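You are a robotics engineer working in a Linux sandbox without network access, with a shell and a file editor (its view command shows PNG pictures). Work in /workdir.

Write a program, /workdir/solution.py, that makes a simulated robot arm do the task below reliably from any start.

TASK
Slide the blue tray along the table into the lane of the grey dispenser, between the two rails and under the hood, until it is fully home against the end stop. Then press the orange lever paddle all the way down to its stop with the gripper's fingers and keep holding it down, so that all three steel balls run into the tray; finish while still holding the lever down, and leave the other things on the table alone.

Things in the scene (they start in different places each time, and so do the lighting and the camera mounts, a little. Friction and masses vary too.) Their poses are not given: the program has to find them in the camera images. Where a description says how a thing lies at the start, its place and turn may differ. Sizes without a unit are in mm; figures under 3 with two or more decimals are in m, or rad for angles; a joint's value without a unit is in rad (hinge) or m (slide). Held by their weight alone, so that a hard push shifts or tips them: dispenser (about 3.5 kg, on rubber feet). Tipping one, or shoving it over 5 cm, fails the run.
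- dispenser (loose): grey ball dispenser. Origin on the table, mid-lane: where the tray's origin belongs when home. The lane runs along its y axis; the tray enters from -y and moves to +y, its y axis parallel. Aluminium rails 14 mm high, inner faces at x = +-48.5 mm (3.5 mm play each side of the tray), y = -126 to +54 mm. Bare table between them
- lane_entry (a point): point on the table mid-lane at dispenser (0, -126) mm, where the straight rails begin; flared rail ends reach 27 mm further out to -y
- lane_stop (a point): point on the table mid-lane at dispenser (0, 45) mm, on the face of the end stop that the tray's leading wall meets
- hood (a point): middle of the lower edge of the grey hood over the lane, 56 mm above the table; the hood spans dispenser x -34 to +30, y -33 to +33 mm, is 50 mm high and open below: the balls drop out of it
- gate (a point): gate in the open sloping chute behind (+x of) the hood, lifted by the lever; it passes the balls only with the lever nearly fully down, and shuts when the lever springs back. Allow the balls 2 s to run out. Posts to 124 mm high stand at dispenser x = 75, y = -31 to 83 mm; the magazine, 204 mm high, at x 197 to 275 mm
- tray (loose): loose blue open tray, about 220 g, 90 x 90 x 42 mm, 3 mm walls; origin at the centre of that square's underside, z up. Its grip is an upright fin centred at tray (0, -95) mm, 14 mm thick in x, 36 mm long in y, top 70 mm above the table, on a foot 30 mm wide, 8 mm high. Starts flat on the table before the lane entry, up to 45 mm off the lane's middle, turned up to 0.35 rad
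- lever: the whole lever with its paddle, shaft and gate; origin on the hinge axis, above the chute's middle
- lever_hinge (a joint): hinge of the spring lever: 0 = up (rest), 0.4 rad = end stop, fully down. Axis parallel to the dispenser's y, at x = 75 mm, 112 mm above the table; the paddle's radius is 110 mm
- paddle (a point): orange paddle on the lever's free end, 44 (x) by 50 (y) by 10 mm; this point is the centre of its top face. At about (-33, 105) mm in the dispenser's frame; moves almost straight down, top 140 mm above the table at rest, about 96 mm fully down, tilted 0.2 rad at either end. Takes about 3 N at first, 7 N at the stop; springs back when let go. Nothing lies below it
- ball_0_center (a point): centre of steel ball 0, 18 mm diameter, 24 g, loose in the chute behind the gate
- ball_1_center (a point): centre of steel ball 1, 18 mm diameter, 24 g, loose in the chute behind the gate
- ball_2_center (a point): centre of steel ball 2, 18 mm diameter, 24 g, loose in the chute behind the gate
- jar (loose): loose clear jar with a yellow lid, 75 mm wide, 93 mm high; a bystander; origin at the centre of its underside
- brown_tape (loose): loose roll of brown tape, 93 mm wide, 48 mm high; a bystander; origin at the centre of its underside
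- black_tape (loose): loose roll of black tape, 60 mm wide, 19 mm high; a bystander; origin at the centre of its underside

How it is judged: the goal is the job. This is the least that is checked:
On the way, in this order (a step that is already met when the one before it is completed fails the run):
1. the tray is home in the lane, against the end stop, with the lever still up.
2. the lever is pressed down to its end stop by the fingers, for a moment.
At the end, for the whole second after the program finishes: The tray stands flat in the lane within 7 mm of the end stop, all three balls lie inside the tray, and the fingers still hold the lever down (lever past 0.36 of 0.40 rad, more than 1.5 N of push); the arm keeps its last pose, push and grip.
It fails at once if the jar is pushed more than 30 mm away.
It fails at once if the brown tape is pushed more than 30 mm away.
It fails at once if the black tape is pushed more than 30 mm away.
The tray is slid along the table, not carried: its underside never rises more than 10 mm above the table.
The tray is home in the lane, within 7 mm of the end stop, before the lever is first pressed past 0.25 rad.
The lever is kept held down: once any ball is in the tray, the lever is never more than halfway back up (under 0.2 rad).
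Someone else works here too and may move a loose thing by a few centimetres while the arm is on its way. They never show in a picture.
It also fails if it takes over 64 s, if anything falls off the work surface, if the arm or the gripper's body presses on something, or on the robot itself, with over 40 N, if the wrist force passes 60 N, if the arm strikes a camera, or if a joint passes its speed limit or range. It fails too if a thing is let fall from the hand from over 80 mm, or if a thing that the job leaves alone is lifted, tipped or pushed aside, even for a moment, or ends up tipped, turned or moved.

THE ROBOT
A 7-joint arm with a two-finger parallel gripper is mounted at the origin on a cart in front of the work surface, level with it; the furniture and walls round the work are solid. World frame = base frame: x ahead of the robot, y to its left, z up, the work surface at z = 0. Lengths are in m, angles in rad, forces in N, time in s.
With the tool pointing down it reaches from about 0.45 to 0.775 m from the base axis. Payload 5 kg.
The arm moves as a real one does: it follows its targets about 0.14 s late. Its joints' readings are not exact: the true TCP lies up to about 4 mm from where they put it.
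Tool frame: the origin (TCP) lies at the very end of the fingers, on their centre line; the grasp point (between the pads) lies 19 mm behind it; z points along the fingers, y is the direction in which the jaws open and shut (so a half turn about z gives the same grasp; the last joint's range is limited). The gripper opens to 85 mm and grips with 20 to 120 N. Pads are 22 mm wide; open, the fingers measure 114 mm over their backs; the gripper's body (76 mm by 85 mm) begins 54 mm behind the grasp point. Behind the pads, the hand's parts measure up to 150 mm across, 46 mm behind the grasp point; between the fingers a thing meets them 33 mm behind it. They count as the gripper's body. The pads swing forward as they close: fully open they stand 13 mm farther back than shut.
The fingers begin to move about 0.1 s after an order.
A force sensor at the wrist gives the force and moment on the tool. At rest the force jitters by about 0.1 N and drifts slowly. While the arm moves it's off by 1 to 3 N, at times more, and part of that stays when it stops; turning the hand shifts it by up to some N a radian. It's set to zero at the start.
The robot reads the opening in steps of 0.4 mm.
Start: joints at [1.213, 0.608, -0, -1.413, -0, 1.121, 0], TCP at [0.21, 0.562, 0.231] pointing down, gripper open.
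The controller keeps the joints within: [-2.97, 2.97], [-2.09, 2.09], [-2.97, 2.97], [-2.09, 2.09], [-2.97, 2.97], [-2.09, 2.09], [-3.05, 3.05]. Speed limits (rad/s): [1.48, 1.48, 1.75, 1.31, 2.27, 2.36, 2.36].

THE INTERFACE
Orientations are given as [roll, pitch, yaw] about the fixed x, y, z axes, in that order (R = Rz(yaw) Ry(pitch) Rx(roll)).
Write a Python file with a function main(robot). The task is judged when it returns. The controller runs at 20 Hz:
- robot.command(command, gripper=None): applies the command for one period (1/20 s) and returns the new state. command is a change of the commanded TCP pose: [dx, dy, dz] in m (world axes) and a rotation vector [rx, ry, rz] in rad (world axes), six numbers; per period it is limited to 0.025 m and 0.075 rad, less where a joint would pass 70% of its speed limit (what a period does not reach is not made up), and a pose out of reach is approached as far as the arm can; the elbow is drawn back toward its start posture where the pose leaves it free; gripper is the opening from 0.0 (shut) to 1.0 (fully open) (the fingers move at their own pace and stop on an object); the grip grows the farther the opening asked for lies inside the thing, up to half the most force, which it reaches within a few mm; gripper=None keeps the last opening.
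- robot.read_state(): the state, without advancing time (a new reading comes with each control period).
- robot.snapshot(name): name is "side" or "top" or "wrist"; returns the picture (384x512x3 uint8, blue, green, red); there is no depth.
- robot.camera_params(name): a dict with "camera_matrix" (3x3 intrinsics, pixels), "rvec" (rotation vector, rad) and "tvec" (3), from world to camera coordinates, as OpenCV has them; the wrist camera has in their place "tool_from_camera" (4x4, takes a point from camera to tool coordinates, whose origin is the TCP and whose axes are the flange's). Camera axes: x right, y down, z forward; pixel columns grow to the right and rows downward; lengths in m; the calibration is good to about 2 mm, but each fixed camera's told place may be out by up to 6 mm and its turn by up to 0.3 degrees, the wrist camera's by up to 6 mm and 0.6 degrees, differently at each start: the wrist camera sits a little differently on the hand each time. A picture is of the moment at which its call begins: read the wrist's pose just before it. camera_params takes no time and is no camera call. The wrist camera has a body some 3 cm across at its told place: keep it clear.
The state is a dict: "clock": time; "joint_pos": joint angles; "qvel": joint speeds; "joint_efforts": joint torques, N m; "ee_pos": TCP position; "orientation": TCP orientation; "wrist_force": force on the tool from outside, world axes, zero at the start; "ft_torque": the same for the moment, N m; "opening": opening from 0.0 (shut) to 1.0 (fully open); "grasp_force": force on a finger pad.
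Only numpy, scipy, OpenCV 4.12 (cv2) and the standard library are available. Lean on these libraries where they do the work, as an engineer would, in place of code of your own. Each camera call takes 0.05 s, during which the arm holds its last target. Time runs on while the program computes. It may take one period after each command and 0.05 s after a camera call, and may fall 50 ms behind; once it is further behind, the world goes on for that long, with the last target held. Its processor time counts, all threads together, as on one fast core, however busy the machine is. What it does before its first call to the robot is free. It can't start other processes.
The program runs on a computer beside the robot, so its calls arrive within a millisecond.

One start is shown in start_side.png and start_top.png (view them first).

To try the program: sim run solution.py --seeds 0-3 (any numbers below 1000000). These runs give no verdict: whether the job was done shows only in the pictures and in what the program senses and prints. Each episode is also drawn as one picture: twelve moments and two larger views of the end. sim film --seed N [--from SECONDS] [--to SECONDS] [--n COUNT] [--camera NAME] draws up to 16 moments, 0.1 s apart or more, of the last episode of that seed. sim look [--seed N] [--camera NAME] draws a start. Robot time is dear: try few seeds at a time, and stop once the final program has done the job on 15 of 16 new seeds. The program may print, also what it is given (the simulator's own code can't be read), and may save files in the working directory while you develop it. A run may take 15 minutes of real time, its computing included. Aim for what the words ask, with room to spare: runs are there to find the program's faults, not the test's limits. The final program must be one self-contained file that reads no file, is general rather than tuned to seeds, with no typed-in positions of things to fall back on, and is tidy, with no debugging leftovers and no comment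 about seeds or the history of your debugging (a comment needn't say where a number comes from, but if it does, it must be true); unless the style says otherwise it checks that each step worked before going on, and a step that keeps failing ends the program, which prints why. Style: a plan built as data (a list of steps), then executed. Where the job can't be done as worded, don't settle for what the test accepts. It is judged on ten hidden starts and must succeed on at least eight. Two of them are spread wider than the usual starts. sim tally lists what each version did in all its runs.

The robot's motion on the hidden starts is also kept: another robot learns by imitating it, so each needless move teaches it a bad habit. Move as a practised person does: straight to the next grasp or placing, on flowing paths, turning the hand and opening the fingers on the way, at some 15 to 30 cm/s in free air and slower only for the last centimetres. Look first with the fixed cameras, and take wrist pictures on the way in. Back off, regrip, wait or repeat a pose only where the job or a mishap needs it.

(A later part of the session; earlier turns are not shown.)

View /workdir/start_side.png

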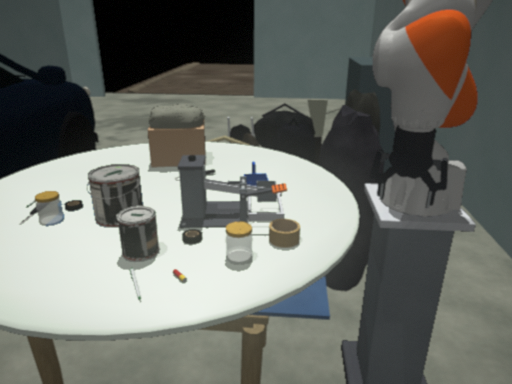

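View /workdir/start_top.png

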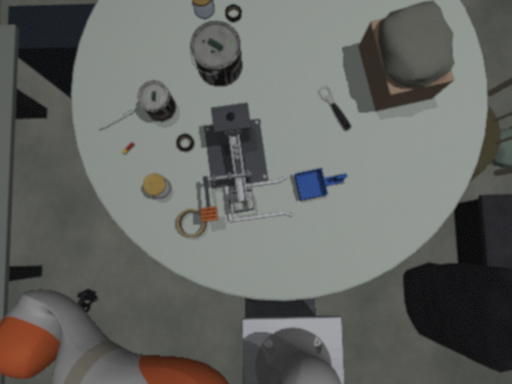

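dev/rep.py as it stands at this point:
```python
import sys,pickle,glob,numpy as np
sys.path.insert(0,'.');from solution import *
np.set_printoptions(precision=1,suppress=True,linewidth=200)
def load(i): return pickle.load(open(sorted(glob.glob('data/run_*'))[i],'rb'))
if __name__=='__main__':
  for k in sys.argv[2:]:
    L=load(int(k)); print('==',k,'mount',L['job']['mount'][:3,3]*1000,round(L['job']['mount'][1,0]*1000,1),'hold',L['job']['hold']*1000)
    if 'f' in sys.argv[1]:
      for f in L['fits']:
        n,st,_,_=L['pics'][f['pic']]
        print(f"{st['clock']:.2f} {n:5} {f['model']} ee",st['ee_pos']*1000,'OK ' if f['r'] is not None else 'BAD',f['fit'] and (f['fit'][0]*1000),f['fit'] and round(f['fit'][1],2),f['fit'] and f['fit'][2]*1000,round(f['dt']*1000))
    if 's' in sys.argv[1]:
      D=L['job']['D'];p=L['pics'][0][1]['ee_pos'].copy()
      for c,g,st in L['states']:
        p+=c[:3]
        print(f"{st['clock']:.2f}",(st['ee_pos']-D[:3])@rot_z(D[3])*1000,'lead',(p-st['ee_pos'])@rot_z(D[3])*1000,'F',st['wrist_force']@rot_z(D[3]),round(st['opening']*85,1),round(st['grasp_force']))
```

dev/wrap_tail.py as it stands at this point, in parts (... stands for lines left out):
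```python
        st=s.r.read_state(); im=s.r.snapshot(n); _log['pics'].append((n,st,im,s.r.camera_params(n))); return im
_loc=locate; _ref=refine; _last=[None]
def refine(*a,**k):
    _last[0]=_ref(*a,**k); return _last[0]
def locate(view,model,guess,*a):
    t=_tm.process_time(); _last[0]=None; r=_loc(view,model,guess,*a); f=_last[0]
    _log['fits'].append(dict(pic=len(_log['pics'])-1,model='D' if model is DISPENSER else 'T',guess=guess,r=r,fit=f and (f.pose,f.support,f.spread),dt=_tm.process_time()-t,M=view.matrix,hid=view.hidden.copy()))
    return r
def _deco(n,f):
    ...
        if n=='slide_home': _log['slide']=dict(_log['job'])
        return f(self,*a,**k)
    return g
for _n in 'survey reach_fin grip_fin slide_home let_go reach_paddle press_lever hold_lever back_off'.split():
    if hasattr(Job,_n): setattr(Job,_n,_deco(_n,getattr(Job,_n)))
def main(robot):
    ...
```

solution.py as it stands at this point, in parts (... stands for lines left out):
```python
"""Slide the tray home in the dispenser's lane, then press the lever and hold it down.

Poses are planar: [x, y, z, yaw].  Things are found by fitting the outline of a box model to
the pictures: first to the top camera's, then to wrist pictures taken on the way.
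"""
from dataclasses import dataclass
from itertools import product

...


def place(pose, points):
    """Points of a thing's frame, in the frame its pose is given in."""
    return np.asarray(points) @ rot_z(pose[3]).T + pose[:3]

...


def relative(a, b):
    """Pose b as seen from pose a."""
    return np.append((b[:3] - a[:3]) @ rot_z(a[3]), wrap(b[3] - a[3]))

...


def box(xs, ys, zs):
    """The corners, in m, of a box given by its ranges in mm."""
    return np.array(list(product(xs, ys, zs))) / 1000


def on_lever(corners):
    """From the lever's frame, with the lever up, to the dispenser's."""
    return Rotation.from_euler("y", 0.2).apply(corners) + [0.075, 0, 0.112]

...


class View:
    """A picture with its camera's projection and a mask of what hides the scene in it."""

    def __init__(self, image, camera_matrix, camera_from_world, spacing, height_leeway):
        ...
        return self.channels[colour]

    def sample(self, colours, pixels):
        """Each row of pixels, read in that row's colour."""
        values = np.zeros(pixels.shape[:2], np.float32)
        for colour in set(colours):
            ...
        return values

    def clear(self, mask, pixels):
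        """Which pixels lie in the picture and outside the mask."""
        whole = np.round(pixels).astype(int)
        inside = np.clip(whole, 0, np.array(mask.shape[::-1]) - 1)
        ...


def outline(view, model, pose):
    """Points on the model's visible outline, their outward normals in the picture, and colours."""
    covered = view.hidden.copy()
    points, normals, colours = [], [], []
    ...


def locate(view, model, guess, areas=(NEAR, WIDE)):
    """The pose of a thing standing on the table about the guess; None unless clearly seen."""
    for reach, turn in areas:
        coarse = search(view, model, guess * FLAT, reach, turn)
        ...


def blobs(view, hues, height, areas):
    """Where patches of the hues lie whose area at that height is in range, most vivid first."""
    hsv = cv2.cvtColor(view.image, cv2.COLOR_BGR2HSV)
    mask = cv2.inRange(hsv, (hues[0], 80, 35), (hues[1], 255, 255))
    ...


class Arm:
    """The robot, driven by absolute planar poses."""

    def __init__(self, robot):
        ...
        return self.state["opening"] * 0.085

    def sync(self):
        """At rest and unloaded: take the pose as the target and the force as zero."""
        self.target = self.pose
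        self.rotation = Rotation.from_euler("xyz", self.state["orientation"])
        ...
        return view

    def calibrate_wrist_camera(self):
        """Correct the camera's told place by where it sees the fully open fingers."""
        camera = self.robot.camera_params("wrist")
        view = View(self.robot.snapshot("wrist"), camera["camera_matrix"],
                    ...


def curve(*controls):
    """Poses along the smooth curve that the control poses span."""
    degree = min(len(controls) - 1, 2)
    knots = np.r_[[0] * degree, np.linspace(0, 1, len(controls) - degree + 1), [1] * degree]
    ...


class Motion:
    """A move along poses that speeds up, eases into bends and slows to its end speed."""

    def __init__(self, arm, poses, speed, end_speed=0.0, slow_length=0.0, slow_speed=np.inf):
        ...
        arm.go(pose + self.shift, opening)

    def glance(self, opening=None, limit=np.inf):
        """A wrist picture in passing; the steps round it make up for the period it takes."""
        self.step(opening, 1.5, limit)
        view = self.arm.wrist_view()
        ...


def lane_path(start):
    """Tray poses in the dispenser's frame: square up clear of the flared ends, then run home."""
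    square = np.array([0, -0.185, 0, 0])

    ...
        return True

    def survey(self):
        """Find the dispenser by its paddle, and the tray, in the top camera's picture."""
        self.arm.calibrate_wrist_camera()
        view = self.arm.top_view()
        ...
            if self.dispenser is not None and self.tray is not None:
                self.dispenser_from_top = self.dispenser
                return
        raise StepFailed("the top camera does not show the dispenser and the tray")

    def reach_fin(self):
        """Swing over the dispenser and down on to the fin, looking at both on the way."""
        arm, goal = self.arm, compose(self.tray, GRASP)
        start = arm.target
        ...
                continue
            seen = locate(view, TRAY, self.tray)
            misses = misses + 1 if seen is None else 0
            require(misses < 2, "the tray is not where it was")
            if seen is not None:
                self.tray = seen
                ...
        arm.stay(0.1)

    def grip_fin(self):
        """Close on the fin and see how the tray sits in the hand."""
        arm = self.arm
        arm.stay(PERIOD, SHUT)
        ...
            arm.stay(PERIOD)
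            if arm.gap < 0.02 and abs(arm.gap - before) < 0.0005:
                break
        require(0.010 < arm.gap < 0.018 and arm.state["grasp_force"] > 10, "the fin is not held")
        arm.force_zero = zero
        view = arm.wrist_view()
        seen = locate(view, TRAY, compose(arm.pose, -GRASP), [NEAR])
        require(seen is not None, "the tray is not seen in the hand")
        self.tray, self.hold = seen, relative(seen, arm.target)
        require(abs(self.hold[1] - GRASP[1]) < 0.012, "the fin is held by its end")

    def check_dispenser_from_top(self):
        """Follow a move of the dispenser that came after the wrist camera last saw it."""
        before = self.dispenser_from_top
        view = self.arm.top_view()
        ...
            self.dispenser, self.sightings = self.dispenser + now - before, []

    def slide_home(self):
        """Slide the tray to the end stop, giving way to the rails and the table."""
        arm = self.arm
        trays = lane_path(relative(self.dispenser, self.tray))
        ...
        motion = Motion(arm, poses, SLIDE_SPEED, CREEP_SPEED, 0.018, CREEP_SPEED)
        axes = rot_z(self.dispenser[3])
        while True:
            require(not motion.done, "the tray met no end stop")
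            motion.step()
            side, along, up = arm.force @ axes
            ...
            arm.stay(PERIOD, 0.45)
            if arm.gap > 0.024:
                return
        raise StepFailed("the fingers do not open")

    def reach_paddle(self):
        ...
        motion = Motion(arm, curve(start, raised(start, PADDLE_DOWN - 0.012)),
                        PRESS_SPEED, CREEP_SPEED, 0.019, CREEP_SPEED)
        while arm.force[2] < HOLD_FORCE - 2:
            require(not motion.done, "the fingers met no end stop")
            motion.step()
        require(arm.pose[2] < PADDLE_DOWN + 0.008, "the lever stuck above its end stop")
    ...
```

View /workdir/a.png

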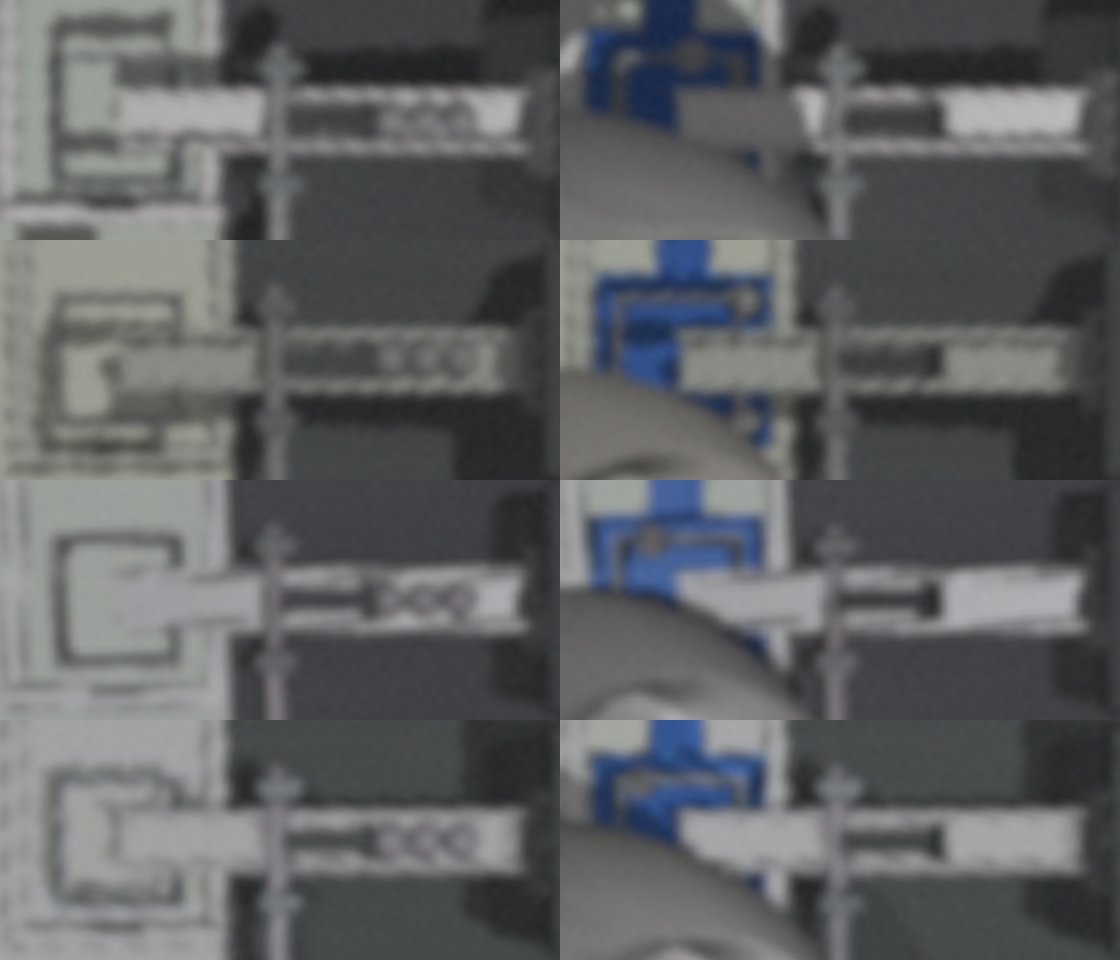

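```bash
cd /workdir; cat > solution.py <<'E'
"""Slide the tray home in the dispenser's lane, then press the lever and hold it down.

Poses are planar: [x, y, z, yaw].  Things are found by fitting the outline of a box model to
the pictures: first to the top camera's, then to wrist pictures taken on the way.  The job is
the list PLAN at the end of the file.
"""
from collections import Counter, namedtuple
from itertools import product

import cv2
import numpy as np
from scipy.interpolate import BSpline
from scipy.optimize import least_squares
from scipy.spatial.transform import Rotation

cv2.setNumThreads(1)


# ---------------------------------------------------------------- geometry

FLAT = np.array([1, 1, 0, 1])           # puts a pose on the table
AS_LENGTH = np.array([1, 1, 1, 0.15])   # counts a turn as the way of a point 0.15 m out


def wrap(angle):
    return (angle + np.pi) % (2 * np.pi) - np.pi


def rot_z(yaw):
    c, s = np.cos(yaw), np.sin(yaw)
    return np.array([[c, -s, 0], [s, c, 0], [0, 0, 1]])


def place(pose, points):
    """Points of a thing's frame, in the frame its pose is given in."""
    return np.asarray(points) @ rot_z(pose[3]).T + pose[:3]


def compose(a, b):
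    return np.append(place(a, b[:3]), a[3] + b[3])


def relative(a, b):
    """Pose b as seen from pose a."""
    return np.append((b[:3] - a[:3]) @ rot_z(a[3]), wrap(b[3] - a[3]))


def distance(a, b):
    return np.linalg.norm((a - b) * AS_LENGTH)


def raised(pose, height):
    return np.array([pose[0], pose[1], height, pose[3]])


def transform(rotation, translation):
    matrix = np.eye(4)
    matrix[:3, :3], matrix[:3, 3] = rotation, np.ravel(translation)
    return matrix


def box(xs, ys, zs):
    """The corners, in m, of a box given by its ranges in mm."""
    return np.array(list(product(xs, ys, zs))) / 1000


def on_lever(corners):
    """From the lever's frame, with the lever up, to the dispenser's."""
    return Rotation.from_euler("y", 0.2).apply(corners) + [0.075, 0, 0.112]


# A model is a list of (corners, colour); a part without a colour only masks other outlines.
TRAY_BODY = box((-45, 45), (-45, 45), (0, 42))
TRAY = [
    (TRAY_BODY, "blue"),
    (box((-15, 15), (-112, -45), (0, 8)), "blue"),                      # foot
    (box((-7, 7), (-112, -78), (8, 69)), "blue"),                       # fin
]
HOOD = box((-33.7, 29.7), (-32.7, 32.7), (56, 106))
CHUTE = box((0, 200), (-16, 16), (65, 115))
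PADDLE = on_lever(box((-132.3, -90), (81.2, 129.7), (-3.2, 4.8)))
DISPENSER_FRAME = [
    (PADDLE, "orange"),
    (box((60.5, 275.5), (-91.6, 98.8), (2, 4)), "dark"),                # base plate
    (box((200, 272), (-50, 50), (10, 180)), "dark"),                    # magazine
    (box((197, 275), (-55, 55), (180, 187.5)), "dark"),                 # its lid
    (on_lever(box((-90, 10), (96, 114), (-8, 8))), None),               # lever arm
    (box((64, 86), (-36, 100), (10, 124)), None),                       # posts and shaft
    (CHUTE, None),
]
DISPENSER = DISPENSER_FRAME + [(HOOD, "dark")]
LOADED_DISPENSER = DISPENSER_FRAME + [(HOOD, None)]     # the dark tray spoils the hood's outline
OPEN_FINGERS = [part for side in (-1, 1) for part in (                  # in the tool frame
    (box((-10, 10), (side * 43.2, side * 43.7), (-45, -13)), "black"),  # pad face
    (box((-14, 14), (side * 49, side * 65), (-70, -16)), None),         # finger
)]


# ---------------------------------------------------------------- vision

Area = namedtuple("Area", "reach turn step")    # a grid of poses to search
Fit = namedtuple("Fit", "pose support spread")  # support: share of the outline found on edges
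HERE, NEAR, WIDE = None, Area(0.016, 0.12, 0.004), Area(0.072, 0.48, 0.006)
ORANGE_HUES, BLUE_HUES = (2, 17), (100, 125)


class View:
    """A picture with its camera's projection and a mask of what hides the scene in it."""

    def __init__(self, image, camera_matrix, camera_from_world, spacing, height_leeway):
        self.image = image
        self.matrix = camera_matrix @ camera_from_world[:3]
        self.spacing = spacing              # pixels between outline points
        self.height_leeway = height_leeway  # how freely a fit takes up the camera's height error
        self.hidden = np.zeros(image.shape[:2], np.uint8)
        self.channels = {}

    def project(self, points):
        q = points @ self.matrix[:, :3].T + self.matrix[:, 3]
        return q[..., :2] / np.maximum(q[..., 2:], 0.01)

    def back_project(self, pixel, height):
        """The spot on the table under what the pixel shows at that height."""
        m = self.matrix
        x, y, w = np.linalg.solve(np.c_[m[:, :2], m[:, 2] * height + m[:, 3]], [*pixel, 1])
        return np.array([x / w, y / w, 0])

    def pixels_across(self, points, length):
        return np.linalg.norm(self.project(points + [length, 0, 0]) - self.project(points), axis=-1)

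    def paint(self, mask, corners):
        pixels = np.round(self.project(corners) * 16).astype(np.int32)
        cv2.fillConvexPoly(mask, cv2.convexHull(pixels), 1, shift=4)

    def hide(self, corners):
        self.paint(self.hidden, corners)

    def clear(self, mask, pixels):
        """Which pixels lie in the picture and outside the mask."""
        whole = np.round(pixels).astype(int)
        inside = np.clip(whole, 0, np.array(mask.shape[::-1]) - 1)
        return (whole == inside).all(-1) & (mask[inside[..., 1], inside[..., 0]] == 0)

    def shows(self, pose, corners):
        """The share of a part's corners that is in sight."""
        return self.clear(self.hidden, self.project(place(pose, corners))).mean()

    def channel(self, colour):
        """How much each pixel looks like the colour, from 0 to 1."""
        if colour not in self.channels:
            b, g, r = cv2.split(self.image.astype(np.float32) + 4)
            bright = float(np.percentile(g[::8, ::8], 85))
            if colour == "blue":
                value = (b - r) / (0.45 * bright)
            elif colour == "orange":
                value = (r - g) / (0.45 * bright)
            elif colour == "dark":
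                value = cv2.log(0.85 * bright / g)
            else:
                value = (75 - g) / 50
            self.channels[colour] = np.clip(value, 0, 1)
        return self.channels[colour]

    def sample(self, colours, pixels):
        """Each row of pixels, read in that row's colour."""
        values = np.zeros(pixels.shape[:2], np.float32)
        for colour in set(colours):
            rows = colours == colour
            values[rows] = cv2.remap(self.channel(colour), pixels[rows].astype(np.float32), None,
                                     cv2.INTER_LINEAR, borderMode=cv2.BORDER_REPLICATE)
        return values


def outline(view, model, pose):
    """Points on the model's visible outline, their outward normals in the picture, and colours."""
    covered = view.hidden.copy()
    points, normals, colours = [np.empty((0, 3))], [], []
    for corners, colour in model:
        world = place(pose, corners)
        view.paint(covered, world)
        if colour is None:
            continue
        pixels = view.project(world)
        hull = cv2.convexHull(pixels.astype(np.float32), returnPoints=False).ravel()
        for a, b in zip(hull, np.roll(hull, -1)):
            du, dv = pixels[b] - pixels[a]
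            length = np.hypot(du, dv)
            count = min(int(length / view.spacing), 60)
            if count:
                share = 0.06 + 0.88 * (np.arange(count)[:, None] + 0.5) / count
                points.append(corners[a] + share * (corners[b] - corners[a]))
                normals += [(dv / length, -du / length)] * count
                colours += [colour] * count
    points, normals, colours = np.vstack(points), np.reshape(normals, (-1, 2)), np.array(colours)
    pixels = view.project(place(pose, points))
    keep = view.clear(covered, pixels + 2 * normals) & view.clear(view.hidden, pixels - 2 * normals)
    return points[keep], normals[keep], colours[keep]


def search(view, model, guess, area):
    """The pose in the area whose outline best has its colours inside and not outside."""
    points, normals, colours = outline(view, model, guess)
    if len(points) < 10:
        return guess
    points, normals, colours = (a[::len(points) // 50 + 1] for a in (points, normals, colours))
    margin = normals * view.pixels_across(place(guess, points), 0.8 * area.step)[:, None]
    margin = margin[:, None].astype(np.float32)
    axis = np.arange(-area.reach, area.reach + area.step / 2, area.step)
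    shifts = np.array(list(product(axis, axis, [0])))
    moved = (shifts @ view.matrix[:, :3].T).astype(np.float32)
    pivot = points.mean(0) * [1, 1, 0]
    best, best_score = guess, -np.inf
    for angle in np.linspace(-area.turn, area.turn, 2 * round(area.turn / area.step / 15) + 1):
        turned = compose(guess, np.append(pivot - rot_z(angle) @ pivot, angle))
        q = (place(turned, points) @ view.matrix[:, :3].T + view.matrix[:, 3]).astype(np.float32)
        pixels = (q[:, None, :2] + moved[:, :2]) / (q[:, None, 2:] + moved[:, 2:])
        contrast = view.sample(colours, pixels - margin) - view.sample(colours, pixels + margin)
        scores = contrast.mean(0) - 0.5 * np.linalg.norm(shifts, axis=1) - 0.05 * abs(angle)
        if scores.max() > best_score:
            best, best_score = turned + np.append(shifts[scores.argmax()], 0), scores.max()
    return best


def refine(view, model, start, leeway):
    """Pull the outline on to the picture's edges; leeway is how far the start may be out."""
    pose = start
    widest = np.clip(view.pixels_across(place(pose, model[0][0]), 0.006).mean(), 4, 20)
    for radius in (widest, max(widest / 2, 3), 3):
        points, normals, colours = outline(view, model, pose)
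        if len(points) < 20:
            return None
        pixels = view.project(place(pose, points))
        offsets = np.arange(-radius - 1, radius + 1.1, 0.5)
        profile = view.sample(colours, pixels[:, None] + offsets[:, None] * normals[:, None])
        drop, offsets = np.maximum(profile[:, :-4] - profile[:, 4:], 0), offsets[2:-2]
        peak = (drop * np.exp(-0.5 * (offsets / radius) ** 2)).argmax(1)
        weight = drop ** 2 * (np.abs(offsets - offsets[peak, None]) <= 1.5) + 1e-9
        edges = pixels + normals * (weight @ offsets / weight.sum(1))[:, None]
        found = drop[np.arange(len(drop)), peak] > 0.12

        def gaps(p):
            return ((view.project(place(p, points)) - edges) * normals).sum(1)[found]

        def residuals(p):
            soft = radius / 3
            return np.concatenate([soft * np.arctan(gaps(p) / soft), (p - start) / leeway])

        result = least_squares(residuals, pose, method="lm", x_scale=1 / AS_LENGTH, ftol=1e-3)
        pose = result.x
    return Fit(pose, np.sum(np.abs(gaps(pose)) < 1.5) / len(points),
               np.sqrt(np.diag(np.linalg.inv(result.jac.T @ result.jac))))


def locate(view, model, guess, areas=(HERE, NEAR, WIDE)):
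    """The pose of a thing standing on the table about the guess; None unless clearly seen."""
    best, support = None, 0.62
    for area in areas:
        if support > 0.85 or (area is WIDE and support > 0.72):
            break
        start = guess * FLAT if area is HERE else search(view, model, guess * FLAT, area)
        fit = refine(view, model, start, [0.02, 0.02, view.height_leeway, 0.2])
        if fit and fit.support > support and (fit.spread < [0.0015, 0.0015, np.inf, 0.03]).all():
            best, support = fit.pose * FLAT, fit.support
    return best


def blobs(view, hues, height, areas):
    """Where patches of the hues lie whose area at that height is in range, most vivid first."""
    hsv = cv2.cvtColor(view.image, cv2.COLOR_BGR2HSV)
    mask = cv2.inRange(hsv, (hues[0], 80, 35), (hues[1], 255, 255))
    mask = cv2.morphologyEx(mask, cv2.MORPH_CLOSE, np.ones((3, 3), np.uint8))
    count, labels, stats, centres = cv2.connectedComponentsWithStats(mask)
    sizes = stats[:, cv2.CC_STAT_AREA]
    vividness = np.bincount(labels.ravel(), hsv[..., 1].ravel(), count) / np.maximum(sizes, 1)
    spots = []
    for i in np.argsort(-vividness):
        if i > 0 and sizes[i] > 30:
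            spot = view.back_project(centres[i], height)
            pixel_size = np.linalg.norm(view.back_project(centres[i] + [1, 0], height) - spot)
            if areas[0] < sizes[i] * pixel_size ** 2 < areas[1]:
                spots.append(spot)
    return spots


def chute_pattern(view, dispenser):
    """The light and dark along the stretch of chute where the balls wait."""
    x, y = np.meshgrid(np.linspace(0.136, 0.184, 32), np.linspace(-0.005, 0.005, 5))
    pixels = view.project(place(dispenser, np.stack([x, y, 0.078 + 0.14 * x], -1)))
    grey = cv2.remap(view.image, pixels.astype(np.float32), None, cv2.INTER_LINEAR).mean((0, 2))
    return np.diff(np.log(grey + 1))


# ---------------------------------------------------------------- motion

PERIOD = 0.05
ACCELERATION, BEND_ACCELERATION = 0.6, 1.0


def tool_rotation(pose):
    """Fingers down, jaws along the pose's x; leaning only where the elbow cannot fold enough."""
    shoulder_height, hand_length, least_span = 0.36, 0.30, 0.418
    radius = np.hypot(*pose[:2])
    rise = pose[2] + hand_length - shoulder_height
    lean = max(np.sqrt(max(least_span ** 2 - rise ** 2, 0)) - radius, 0) / hand_length
    return (Rotation.from_rotvec(np.array([-pose[1], pose[0], 0]) * lean / radius)
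            * Rotation.from_euler("xz", [np.pi, pose[3] + np.pi / 2]))


class Arm:
    """The robot, driven by absolute planar poses."""

    def __init__(self, robot):
        self.robot = robot
        self.state = robot.read_state()
        self.mount_error = np.eye(4)
        self.take_rest_pose()

    @property
    def pose(self):
        return np.append(self.state["ee_pos"], wrap(self.state["orientation"][2] - np.pi / 2))

    @property
    def force(self):
        return self.state["wrist_force"] - self.force_zero

    @property
    def gap(self):
        return self.state["opening"] * 0.085

    def take_rest_pose(self):
        """At rest and unloaded: take the pose as the target and the force as zero."""
        self.target, self.speed = self.pose, 0.0
        self.rotation = Rotation.from_euler("xyz", self.state["orientation"])
        self.force_zero = np.array(self.state["wrist_force"])

    def go(self, pose, opening=None):
        rotation = tool_rotation(pose)
        turn = (rotation * self.rotation.inv()).as_rotvec()
        self.state = self.robot.command([*(pose[:3] - self.target[:3]), *turn], opening)
        self.target, self.rotation = np.array(pose), rotation

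    def stay(self, seconds, opening=None):
        self.speed = 0.0
        for _ in range(round(seconds / PERIOD)):
            self.go(self.target, opening)

    def halt(self, direction, lead=0.0):
        """On contact, pull the target, which runs ahead along the direction, back to the hand."""
        ahead = (self.target - self.pose)[:3] @ direction
        self.speed = 0.0
        self.go(self.target - np.append(direction, 0) * np.clip(ahead - lead, 0, 0.02))

    def top_view(self):
        camera = self.robot.camera_params("top")
        placing = transform(Rotation.from_rotvec(np.ravel(camera["rvec"])).as_matrix(),
                            camera["tvec"])
        return View(self.robot.snapshot("top"), camera["camera_matrix"], placing, 2, 1e-5)

    def wrist_view(self):
        self.state = self.robot.read_state()
        image, camera = self.robot.snapshot("wrist"), self.robot.camera_params("wrist")
        tool = transform(Rotation.from_euler("xyz", self.state["orientation"]).as_matrix(),
                         self.state["ee_pos"])
        placing = np.linalg.inv(tool @ self.mount_error @ camera["tool_from_camera"])
        view = View(image, camera["camera_matrix"], placing, 5, 0.001)
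        for side in (-1, 1):
            finger = box((-15, 15), (side * (self.gap * 500 - 2), side * 75), (-80, 2))
            view.hide(finger @ tool[:3, :3].T + tool[:3, 3])
        return view

    def calibrate_wrist_camera(self):
        """Correct the camera's told place by where it sees the fully open fingers."""
        camera = self.robot.camera_params("wrist")
        view = View(self.robot.snapshot("wrist"), camera["camera_matrix"],
                    np.linalg.inv(camera["tool_from_camera"]), 3, None)
        start = search(view, OPEN_FINGERS, np.zeros(4), Area(0.008, 0, 0.002))
        fit = refine(view, OPEN_FINGERS, start, [0.004, 0.004, 0.002, 0.002])
        if fit and fit.support > 0.5:
            self.mount_error = np.linalg.inv(transform(rot_z(fit.pose[3]), fit.pose[:3]))


def curve(*controls):
    """Poses along the smooth curve that the control poses span."""
    degree = min(len(controls) - 1, 2)
    knots = np.r_[[0] * degree, np.linspace(0, 1, len(controls) - degree + 1), [1] * degree]
    return BSpline(knots, np.array(controls), degree)(np.linspace(0, 1, 120))


class Motion:
    """A move along poses that speeds up, eases into bends and slows to its end speed."""

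    def __init__(self, arm, poses, speed, end_speed=0.0, slow_length=0.0, slow_speed=np.inf):
        self.arm, self.poses = arm, poses
        steps = np.diff(poses, axis=0) * AS_LENGTH
        lengths = np.linalg.norm(steps, axis=1) + 1e-9
        self.marks = np.r_[0, np.cumsum(lengths)]
        bend = np.linalg.norm(np.diff(steps / lengths[:, None], axis=0), axis=1) / lengths[1:]
        limits = np.r_[speed, np.sqrt(BEND_ACCELERATION / (bend + 1e-6)), end_speed]
        slow = self.marks > self.marks[-1] - slow_length
        limits = np.minimum(limits, np.where(slow, slow_speed, speed))
        run_up = 2 * ACCELERATION * self.marks
        braking = np.minimum.accumulate((limits ** 2 + run_up)[::-1])[::-1] - run_up
        self.limits = np.sqrt(np.maximum(braking, 0))
        self.travelled = 0.0
        self.shift = np.zeros(4)        # added to the poses; it eases toward the wanted shift
        self.wanted_shift = np.zeros(4)

    @property
    def remaining(self):
        return self.marks[-1] - self.travelled

    @property
    def pending(self):
        return distance(self.wanted_shift, self.shift)

    @property
    def done(self):
        return self.remaining <= 0 and self.pending < 0.001

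    def aim(self, goal):
        self.wanted_shift = goal - self.poses[-1]

    def speed_before(self, last_length):
        """The speed that keeps the move out of its last stretch until the aim has caught up."""
        if self.pending < 0.006:
            return np.inf
        return np.sqrt(2 * ACCELERATION * max(self.remaining - last_length, 0))

    def step(self, opening=None, limit=np.inf, periods=1.0):
        arm, time = self.arm, periods * PERIOD
        allowed = np.interp(self.travelled + arm.speed * time / 2, self.marks, self.limits)
        arm.speed = min(arm.speed + ACCELERATION * time, max(allowed, 0.01), limit)
        self.travelled = min(self.travelled + arm.speed * time, self.marks[-1])
        if self.pending > 0:
            self.shift += (self.wanted_shift - self.shift) * min(0.3, 0.005 / self.pending)
        pose = [np.interp(self.travelled, self.marks, column) for column in self.poses.T]
        arm.go(pose + self.shift, opening)

    def glance(self, opening=None, limit=np.inf):
        """A wrist picture in passing; the steps round it make up for the period it takes."""
        self.step(opening, limit, 1.5)
        view = self.arm.wrist_view()
        self.step(opening, limit, 1.5)
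        return view


# ---------------------------------------------------------------- the job

# In the tray's frame:
GRASP = np.array([0, -0.095, 0.032, 0])
TRAY_MIDDLE = np.array([0, -0.018, 0, 0])       # of its blue patch, seen from above
# In the dispenser's frame:
PADDLE_TOP = np.array([-0.033, 0.105, 0.140, 0])
OVER_PADDLE = np.array([-0.032, 0.105, 0.152, 0])
OVER_LANE = np.array([-0.02, 0.15, 0.22, 0])
LOOKOUT = np.array([0, -0.05, 0.26, 0])
FLARE_TIPS = np.array([[-0.065, -0.153, 0], [0.065, -0.153, 0]])

FIN_CLEAR, PADDLE_DOWN = 0.085, 0.096           # fingertip heights
OVERRUN = 0.012                                 # how far past a stop its search may go
HOME_TOLERANCE = 0.005
FREE_SPEED, SLIDE_SPEED, LANDING_SPEED, PRESS_SPEED, CREEP_SPEED = 0.26, 0.15, 0.11, 0.08, 0.014
OPEN, AJAR, LOOSE, SHUT = 1.0, 0.65, 0.45, 0.0
SEAT_FORCE, STOP_FORCE, HOLD_FORCE, BUMP_FORCE = 7.0, 11.0, 13.0, 15.0
RUN_OUT_TIME = 2.4
UP = np.array([0.0, 0.0, 1.0])


class StepFailed(Exception):
    pass


def require(condition, reason):
    if not condition:
        raise StepFailed(reason)


def excess(value, band):
    return value - np.clip(value, -band, band)


def lane_path(start):
    """Tray poses in the dispenser's frame: square up clear of the flared ends, then run home."""
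    def clearance(poses):
        tips = np.array([(FLARE_TIPS - p[:3]) @ rot_z(p[3]) for p in poses[::6]])
        return np.linalg.norm(np.maximum(np.abs(tips[..., :2]) - 0.045, 0), axis=-1).min()

    square, end = np.array([0, -0.185, 0, 0]), np.array([0, OVERRUN, 0, 0])
    if start[1] > square[1] - 0.01 and abs(start[0]) < 0.008 and abs(start[3]) < 0.08:
        return curve(start, [0, min(start[1] + 0.02, 0), 0, 0], [0, OVERRUN / 2, 0, 0], end)
    needed = min(0.015, clearance(start[None]) - 0.001)
    for corner in np.arange(min((start[1] + square[1]) / 2, square[1] - 0.01), -0.36, -0.006):
        entry = curve(start, [0, corner, 0, 0], square)
        if clearance(entry) >= needed:
            break
    return np.vstack([entry, curve(square, end)[1:]])


class Job:
    """What is known of the scene, and the steps; each raises StepFailed if it did not work."""

    def __init__(self, robot):
        self.arm = Arm(robot)
        self.dispenser = self.tray = None
        self.sightings = []             # the wrist camera's fits since the dispenser last moved
        self.dispenser_from_top = None
        self.full_chute = None
        self.hold = GRASP               # the hand in the tray's frame, as gripped
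        self.arch = None                # the move from the fin to the paddle

    def track_dispenser(self, view):
        loaded = relative(self.dispenser, self.tray)[1] > -0.12
        seen = locate(view, LOADED_DISPENSER if loaded else DISPENSER, self.dispenser)
        if seen is not None:
            if distance(seen, self.dispenser) > 0.005:
                self.sightings = []
            self.sightings.append(seen)
            self.dispenser = np.mean(self.sightings, axis=0)
        return seen is not None

    def track_tray(self, view):
        for part in (HOOD, CHUTE):
            view.hide(place(self.dispenser, part))
        seen = locate(view, TRAY, self.tray)
        if seen is not None:
            self.tray = seen
        return seen is not None

    def recheck_dispenser_from_top(self):
        """Follow a move of the dispenser that came after the wrist camera last saw it."""
        before, view = self.dispenser_from_top, self.arm.top_view()
        view.hide(place(self.arm.pose, box((-80, 80), (-80, 100), (0, 450))))
        now = locate(view, DISPENSER, before)
        if now is None or distance(now, before) < 0.004:
            return
        self.dispenser_from_top, self.full_chute = now, chute_pattern(view, now)
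        if distance(self.dispenser, before) < distance(self.dispenser, now):
            self.dispenser = self.dispenser + now - before
            self.sightings = [self.dispenser]

    def survey(self):
        """Find the dispenser by its paddle, and the tray, in the top camera's picture."""
        self.arm.calibrate_wrist_camera()
        view = self.arm.top_view()
        for paddle, tray in product(blobs(view, ORANGE_HUES, PADDLE_TOP[2], (0.0008, 0.004)),
                                    blobs(view, BLUE_HUES, 0.03, (0.006, 0.02))):
            across = paddle - tray
            if not 0.2 < np.linalg.norm(across) < 0.6:
                continue
            yaw = np.arctan2(-across[0], across[1]) - 0.1   # the paddle is off the lane's middle
            self.dispenser = locate(view, DISPENSER, compose(np.append(paddle, yaw), -PADDLE_TOP),
                                    [Area(0.04, 0.36, 0.005)])
            if self.dispenser is None:
                continue
            guess = compose(np.append(tray, self.dispenser[3]), -TRAY_MIDDLE)
            self.tray = locate(view, TRAY, guess, [Area(0.02, 0.9, 0.004)])
            if self.tray is not None:
                self.dispenser_from_top = self.dispenser
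                self.full_chute = chute_pattern(view, self.dispenser)
                return
        raise StepFailed("the top camera does not show the dispenser and the tray")

    def reach_fin(self):
        """Swing over the dispenser and down on to the fin, looking at both on the way."""
        arm, start, goal = self.arm, self.arm.target, compose(self.tray, GRASP)
        controls = [start, raised(goal, 0.2), goal]
        if relative(self.dispenser, start)[1] > OVER_LANE[1]:
            over_lane = place(self.dispenser, OVER_LANE[:3])
            controls.insert(1, np.append(over_lane, (start[3] + 2 * goal[3]) / 3))
        motion = Motion(arm, curve(*controls), FREE_SPEED, 0, 0.07, LANDING_SPEED)
        last_stretch, ticks, misses = FIN_CLEAR - GRASP[2], 0, 0
        while not motion.done:
            along = relative(self.dispenser, arm.pose)[1]
            opening = AJAR if along < 0 or arm.pose[2] < 0.18 else None
            ticks += 1
            if ticks % 3 or along > 0.17 or arm.pose[2] < FIN_CLEAR:
                motion.step(opening, motion.speed_before(last_stretch))
                if arm.force[2] > BUMP_FORCE:
                    arm.halt(-UP, -0.005)
                    raise StepFailed("the fingers met something on the way down")
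                continue
            view = motion.glance(opening, motion.speed_before(last_stretch))
            if view.shows(self.dispenser, HOOD) > 0.7 and arm.pose[2] > 0.19:
                self.track_dispenser(view)
            elif view.shows(self.tray, TRAY_BODY) > 0.4 or arm.pose[2] < 0.15:
                require(self.sightings, "the wrist camera did not find the dispenser")
                misses = 0 if self.track_tray(view) else misses + 1
                require(misses < (3 if arm.pose[2] > 0.15 else 1), "the tray is not where it was")
                motion.aim(compose(self.tray, GRASP))
                require(motion.pending < 0.012 or arm.target[2] > FIN_CLEAR - 0.005,
                        "the tray moved under the hand")
        arm.stay(2 * PERIOD)

    def grip_fin(self):
        """Close on the fin and see how the tray sits in the hand."""
        arm = self.arm
        arm.stay(PERIOD, SHUT)
        self.recheck_dispenser_from_top()
        arm.stay(PERIOD)
        arm.take_rest_pose()
        for _ in range(30):
            before = arm.gap
            arm.stay(PERIOD)
            if arm.gap < 0.02 and abs(arm.gap - before) < 0.0005:
                break
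        require(0.010 < arm.gap < 0.018 and arm.state["grasp_force"] > 10, "the fin is not held")
        require(self.track_tray(arm.wrist_view()), "the tray is not seen in the hand")
        self.hold = relative(self.tray, arm.target)
        require(distance(self.hold, GRASP) < 0.012, "the fin sits badly in the fingers")

    def slide_home(self):
        """Slide the tray to the end stop, giving way to the rails and the table."""
        arm, axes = self.arm, rot_z(self.dispenser[3])
        poses = np.array([compose(self.dispenser, compose(tray, self.hold))
                          for tray in lane_path(relative(self.dispenser, self.tray))])
        creep = OVERRUN + 0.005
        motion = Motion(arm, poses, SLIDE_SPEED, CREEP_SPEED, creep, CREEP_SPEED)
        blocked = False
        while not blocked and motion.remaining > 0:
            motion.step()
            side, along, up = arm.force @ axes
            motion.wanted_shift[:3] += axes @ [excess(side, 3), 0, excess(up, 4)] * 3e-5
            blocked = (-along > SEAT_FORCE and motion.remaining < creep
                       or np.hypot(side, along) > BUMP_FORCE)
        arm.halt(axes[:, 1])
        self.tray = compose(arm.pose, relative(self.hold, np.zeros(4))) * FLAT
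        short = -relative(self.dispenser, self.tray)[1]
        require(blocked, "the tray met no end stop")
        require(short < HOME_TOLERANCE, f"the tray stuck {short * 1000:.0f} mm short of home")

    def let_go(self):
        """Open the fingers just enough to lift them off the fin."""
        for _ in range(20):
            self.arm.stay(PERIOD, LOOSE)
            if self.arm.gap > 0.024:
                return
        raise StepFailed("the fingers do not open")

    def leave_tray(self):
        """Start the arch to the paddle, and see in passing that the tray has stayed home."""
        arm, start, goal = self.arm, self.arm.target, compose(self.dispenser, OVER_PADDLE)
        self.arch = Motion(arm, curve(start, raised(start, 0.185), raised(goal, 0.205), goal),
                           FREE_SPEED, PRESS_SPEED)
        while arm.pose[2] < 0.055:
            self.arch.step()
        if self.track_tray(self.arch.glance()):
            short = -relative(self.dispenser, self.tray)[1]
            require(short < HOME_TOLERANCE + 0.001, f"the tray is {short * 1000:.0f} mm from home")

    def reach_paddle(self):
        """Finish the arch, shutting the fingers and looking at the paddle on the way."""
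        arm, arch, looked = self.arm, self.arch, False
        while not arch.done:
            opening = SHUT if arm.pose[2] > FIN_CLEAR else None
            if looked or relative(self.dispenser, arm.pose)[1] < 0.02:
                arch.step(opening, arch.speed_before(0.01))
                continue
            looked = True
            self.track_dispenser(arch.glance(opening))
            arch.aim(compose(self.dispenser, OVER_PADDLE))
        require(arm.gap < 0.005, "the fingers do not shut")

    def press_lever(self):
        """Push the paddle down along its arc until the force shows the end stop."""
        arm, start = self.arm, self.arm.target
        middle, end = ([x, 0, z - start[2], 0]
                       for x, z in ((-0.004, 0.115), (0, PADDLE_DOWN - OVERRUN)))
        creep = OVERRUN + 0.006
        motion = Motion(arm, curve(start, compose(start, middle), compose(start, end)),
                        PRESS_SPEED, CREEP_SPEED, creep, CREEP_SPEED)
        while arm.force[2] < (STOP_FORCE if motion.remaining < creep else BUMP_FORCE):
            require(not motion.done, "the fingers met no end stop")
            motion.step()
        arm.halt(-UP, 0.0006)
        require(arm.pose[2] < PADDLE_DOWN + 0.009, "the fingers were stopped above the end stop")

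    def hold_lever(self):
        """Keep a steady push while the balls run out, and see that they have left the chute."""
        arm = self.arm
        for _ in range(round(RUN_OUT_TIME / PERIOD)):
            arm.go(arm.target + np.append(UP, 0) * excess(arm.force[2] - HOLD_FORCE, 1) * 2e-5)
        require(arm.force[2] > STOP_FORCE - 1, "the push on the lever is too light")
        now = chute_pattern(arm.top_view(), self.dispenser_from_top)
        require(now @ self.full_chute < 0.5 * self.full_chute @ self.full_chute,
                "the balls are still seen in the chute")

    def look_again(self):
        """After a mishap: let go, rise to where the whole lane is in sight, and find both anew."""
        arm = self.arm
        if arm.pose[2] < FIN_CLEAR:
            arm.stay(5 * PERIOD, AJAR)
        start, goal = arm.target, compose(self.dispenser, LOOKOUT)
        motion = Motion(arm, curve(start, raised(start, max(start[2], 0.23)), goal), FREE_SPEED)
        while not motion.done:
            motion.step(OPEN if arm.pose[2] > 0.16 else None)
        arm.stay(6 * PERIOD, OPEN)
        arm.take_rest_pose()
        view = arm.wrist_view()
        self.track_dispenser(view)
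        if not self.track_tray(view):
            for spot in blobs(view, BLUE_HUES, 0.03, (0.004, 0.02))[:1]:
                self.tray = np.append(spot, self.dispenser[3])
                self.track_tray(view)


# A failed step is followed by its remedy, if it has one, and the plan goes on at "resume".
Step = namedtuple("Step", "name action remedy resume")
PLAN = [
    Step("survey", Job.survey, None, "survey"),
    Step("reach the fin", Job.reach_fin, Job.look_again, "reach the fin"),
    Step("grip the fin", Job.grip_fin, Job.look_again, "reach the fin"),
    Step("slide the tray home", Job.slide_home, Job.look_again, "reach the fin"),
    Step("let go", Job.let_go, None, "let go"),
    Step("leave the tray", Job.leave_tray, Job.look_again, "reach the fin"),
    Step("reach the paddle", Job.reach_paddle, Job.look_again, "leave the tray"),
    Step("press the lever", Job.press_lever, Job.look_again, "leave the tray"),
    Step("hold the lever", Job.hold_lever, None, "hold the lever"),
]
ATTEMPTS = 3


def main(robot):
    job, failures, index = Job(robot), Counter(), 0
    while index < len(PLAN):
        step = PLAN[index]
        try:
            step.action(job)
            index += 1
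        except StepFailed as reason:
            failures[step.name] += 1
            print(f"'{step.name}' failed: {reason}")
            if failures[step.name] == ATTEMPTS:
                print(f"Giving up: '{step.name}' failed {ATTEMPTS} times.")
                return
            if step.remedy:
                step.remedy(job)
            index = [s.name for s in PLAN].index(step.resume)
    print("Done: the tray is home, the balls have left the chute and the lever is held down.")
E
python3 - <<'E'
s=open('dev/wrap_tail.py').read()
s=s.replace("model='D' if model is DISPENSER else 'T'","model='T' if model is TRAY else 'D'")
s=s.replace("    _last[0]=_ref(*a,**k); return _last[0]","    f=_ref(*a,**k)\n    if f and (_last[0] is None or f.support>_last[0].support): _last[0]=f\n    return f")
a=s.index("for _n in 'survey");b=s.index('def main')
s=s[:a]+'''PLAN=[s._replace(action=_deco(s.action.__name__,s.action),remedy=s.remedy and _deco('look_again',s.remedy)) for s in PLAN]
_cp=chute_pattern; _pat=[]
def chute_pattern(v,d):
    _pat.append(_cp(v,d))
    if len(_pat)>1: print('chute',round(_pat[-1]@_pat[0]/(_pat[0]@_pat[0]),2),end=' ')
    return _pat[-1]
'''+s[b:]
open('dev/wrap_tail.py','w').write(s)
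E
cat > dev/replay.py <<'E'
import sys,time;sys.path.insert(0,'dev');from rep import *
import solution as S
last=[];r0=S.refine
def r(*a): f=r0(*a);last.append(f and round(float(f.support),2));return f
S.refine=r
for k in map(int,sys.argv[1:]):
    L=load(k);P=L['pics'];cur=[0]
    class R:
        read_state=lambda s:P[cur[0]][1]
        def snapshot(s,n): return P[cur[0] if cur[0] else int(n=='top')][2]
        def camera_params(s,n): return P[cur[0] if cur[0] else int(n=='top')][3]
    j=Job(R());last.clear();t=time.process_time();j.survey();print('==',k,j.dispenser*1000,j.tray*1000,j.arm.mount_error[:3,3]*1000,last,round(time.process_time()-t,3))
    for i,p in enumerate(P[:-3]):
        if i<2 or p[0]!='wrist':continue
        cur[0]=i;v=j.arm.wrist_view();last.clear();t=time.process_time()
        if p[1]['clock']>7: j.tray=j.dispenser.copy()
        if v.shows(j.dispenser,HOOD)>.7 or p[1]['clock']>7: ok=j.track_dispenser(v);print(round(p[1]['clock'],2),'D',ok,j.sightings and j.sightings[-1]*1000,last,round(time.process_time()-t,3))
        elif v.shows(j.tray,TRAY_BODY)>.4 or p[1]['ee_pos'][2]<.15: ok=j.track_tray(v);print(round(p[1]['clock'],2),'T',ok,j.tray*1000,last,round(time.process_time()-t,3))
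E
OMP_NUM_THREADS=1 python3 dev/replay.py 1 2 3 4 5
```

```text
== 1 [ 544.6  144.    -0.  -199.1] [528.7 -82.2  -0.  -33.7] [ 5.3 -1.4  0.7] [0.7, 0.91, 0.99] 0.088
2.2 D True [ 541.1  146.9   -0.  -186.6] [0.98] 0.02
2.45 D True [ 540.6  146.9   -0.  -187.1] [0.97] 0.02
2.7 D True [ 543.6  146.    -0.  -185.6] [0.71, 0.71, 0.71] 0.082
2.95 T True [526.5 -78.5  -0.  -26. ] [1.0] 0.012
3.2 T True [526.3 -78.3  -0.  -24.2] [1.0] 0.015
3.45 T True [526.3 -78.2  -0.  -24.5] [1.0] 0.013
3.7 T True [526.2 -77.7  -0.  -24.6] [1.0] 0.008
3.95 T True [526.3 -77.4  -0.  -24.9] [1.0] 0.007
4.2 T True [526.5 -77.4  -0.  -24.7] [1.0] 0.007
5.35 T True [526.5 -77.2  -0.  -26.7] [0.98] 0.008
9.0 D True [ 540.9  147.7   -0.  -183.7] [0.98] 0.008
9.25 D True [ 540.5  145.8   -0.  -177.9] [0.94] 0.008
9.5 D True [ 540.8  147.1    0.  -186.3] [0.89] 0.011
== 2 [ 526.9   77.    -0.  -167.5] [ 497.2 -155.1   -0.  -477.4] [ 6.7 -0.2 -1.5] [0.85, 0.91, 0.99] 0.043
2.4 D True [ 524.4   77.5    0.  -160.3] [0.9] 0.011
2.65 D True [ 524.6   77.3    0.  -154.7] [0.86] 0.011
2.9 D False [ 524.6   77.3    0.  -154.7] [0.61, 0.61, 0.61] 0.04
3.15 T True [ 496.9 -155.2   -0.  -470.2] [0.93] 0.007
3.4 T True [ 496.7 -155.2   -0.  -470.1] [0.98] 0.006
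3.65 T True [ 496.2 -154.4   -0.  -467.8] [1.0] 0.006
3.9 T True [ 496.2 -153.4   -0.  -468.9] [1.0] 0.006
4.15 T True [ 496.  -152.6   -0.  -468.7] [0.99] 0.006
5.5 T True [ 496.4 -152.5   -0.  -468.6] [1.0] 0.006
== 3 [420.7 138.2  -0.  179.3] [ 448.5 -109.    -0.   124.9] [4.7 4.5 0. ] [0.72, 0.9, 1.0] 0.041
2.17 D True [425.5 134.9   0.  189. ] [0.99] 0.011
2.42 D True [425.5 134.1  -0.  192. ] [0.97] 0.01
2.67 D True [425.2 134.4   0.  190.1] [0.91] 0.009
2.92 T True [ 454.9 -114.    -0.   125.2] [1.0] 0.007
3.17 T True [ 454.4 -113.8   -0.   125.9] [1.0] 0.006
3.42 T True [ 454.  -113.6   -0.   124.7] [1.0] 0.006
3.67 T True [ 453.7 -113.2   -0.   124.8] [1.0] 0.006
3.92 T True [ 453.6 -112.9   -0.   124.9] [1.0] 0.006
5.27 T True [ 453.4 -112.6   -0.   125.4] [0.97] 0.007
9.02 D True [425.1 135.3  -0.  188.6] [0.98] 0.007
9.27 D True [425.2 134.5   0.  193. ] [1.0] 0.007
9.52 D True [425.3 135.    0.  188.7] [1.0] 0.009
== 4 [457.8  99.   -0.   35.3] [ 428.3 -153.    -0.  -194.5] [1.8 0.3 1.4] [0.7, 0.99, 1.0] 0.042
2.2 D True [457.9 107.4   0.   38.8] [0.98] 0.01
2.45 D True [458.  106.9  -0.   43. ] [0.98] 0.009
2.7 D True [457.7 107.1   0.   43. ] [0.98] 0.009
2.95 T True [ 430.7 -143.1   -0.  -198.3] [1.0] 0.006
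3.2 T True [ 430.4 -143.1   -0.  -197.6] [0.99] 0.006
3.45 T True [ 430.3 -142.9   -0.  -198.7] [1.0] 0.006
3.7 T True [ 430.3 -142.4   -0.  -198.8] [1.0] 0.006
3.95 T True [ 430.3 -141.9   -0.  -198.9] [1.0] 0.006
4.2 T True [ 430.4 -141.8   -0.  -198.8] [1.0] 0.007
5.35 T True [ 430.5 -141.6   -0.  -201. ] [0.96] 0.006
9.25 D True [457.9 108.1  -0.   39.9] [1.0] 0.007
9.5 D True [457.6 107.3  -0.   44.5] [0.93] 0.007
9.75 D True [457.6 107.6   0.   37.9] [0.96] 0.008
== 5 [ 491.4  123.8   -0.  -172. ] [ 459.1 -125.2   -0.  -414.1] [ 1.   0.4 -5.7] [0.7, 0.97, 0.89] 0.044
2.35 D True [ 498.7  125.8   -0.  -156.8] [0.97] 0.01
2.6 D True [ 498.3  126.     0.  -153.4] [0.93] 0.01
2.85 T True [ 471.8 -126.    -0.  -406.8] [0.6, 0.63, 0.63] 0.027
3.1 T True [ 468.8 -124.8   -0.  -388.2] [0.88] 0.006
3.35 T True [ 467.6 -124.2   -0.  -384.3] [0.97] 0.006
3.6 T True [ 467.3 -123.7   -0.  -384.5] [1.0] 0.008
3.85 T True [ 467.  -123.4   -0.  -384.5] [1.0] 0.006
4.1 T True [ 467.  -123.1   -0.  -384.5] [1.0] 0.006
5.35 T True [ 466.9 -122.8   -0.  -382.1] [0.97] 0.006
9.0 D True [ 498.4  126.2   -0.  -155.1] [1.0] 0.007
9.25 D True [ 498.3  125.2    0.  -150.4] [0.95] 0.006
9.5 D True [ 498.4  125.9    0.  -156.6] [0.97] 0.007
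```

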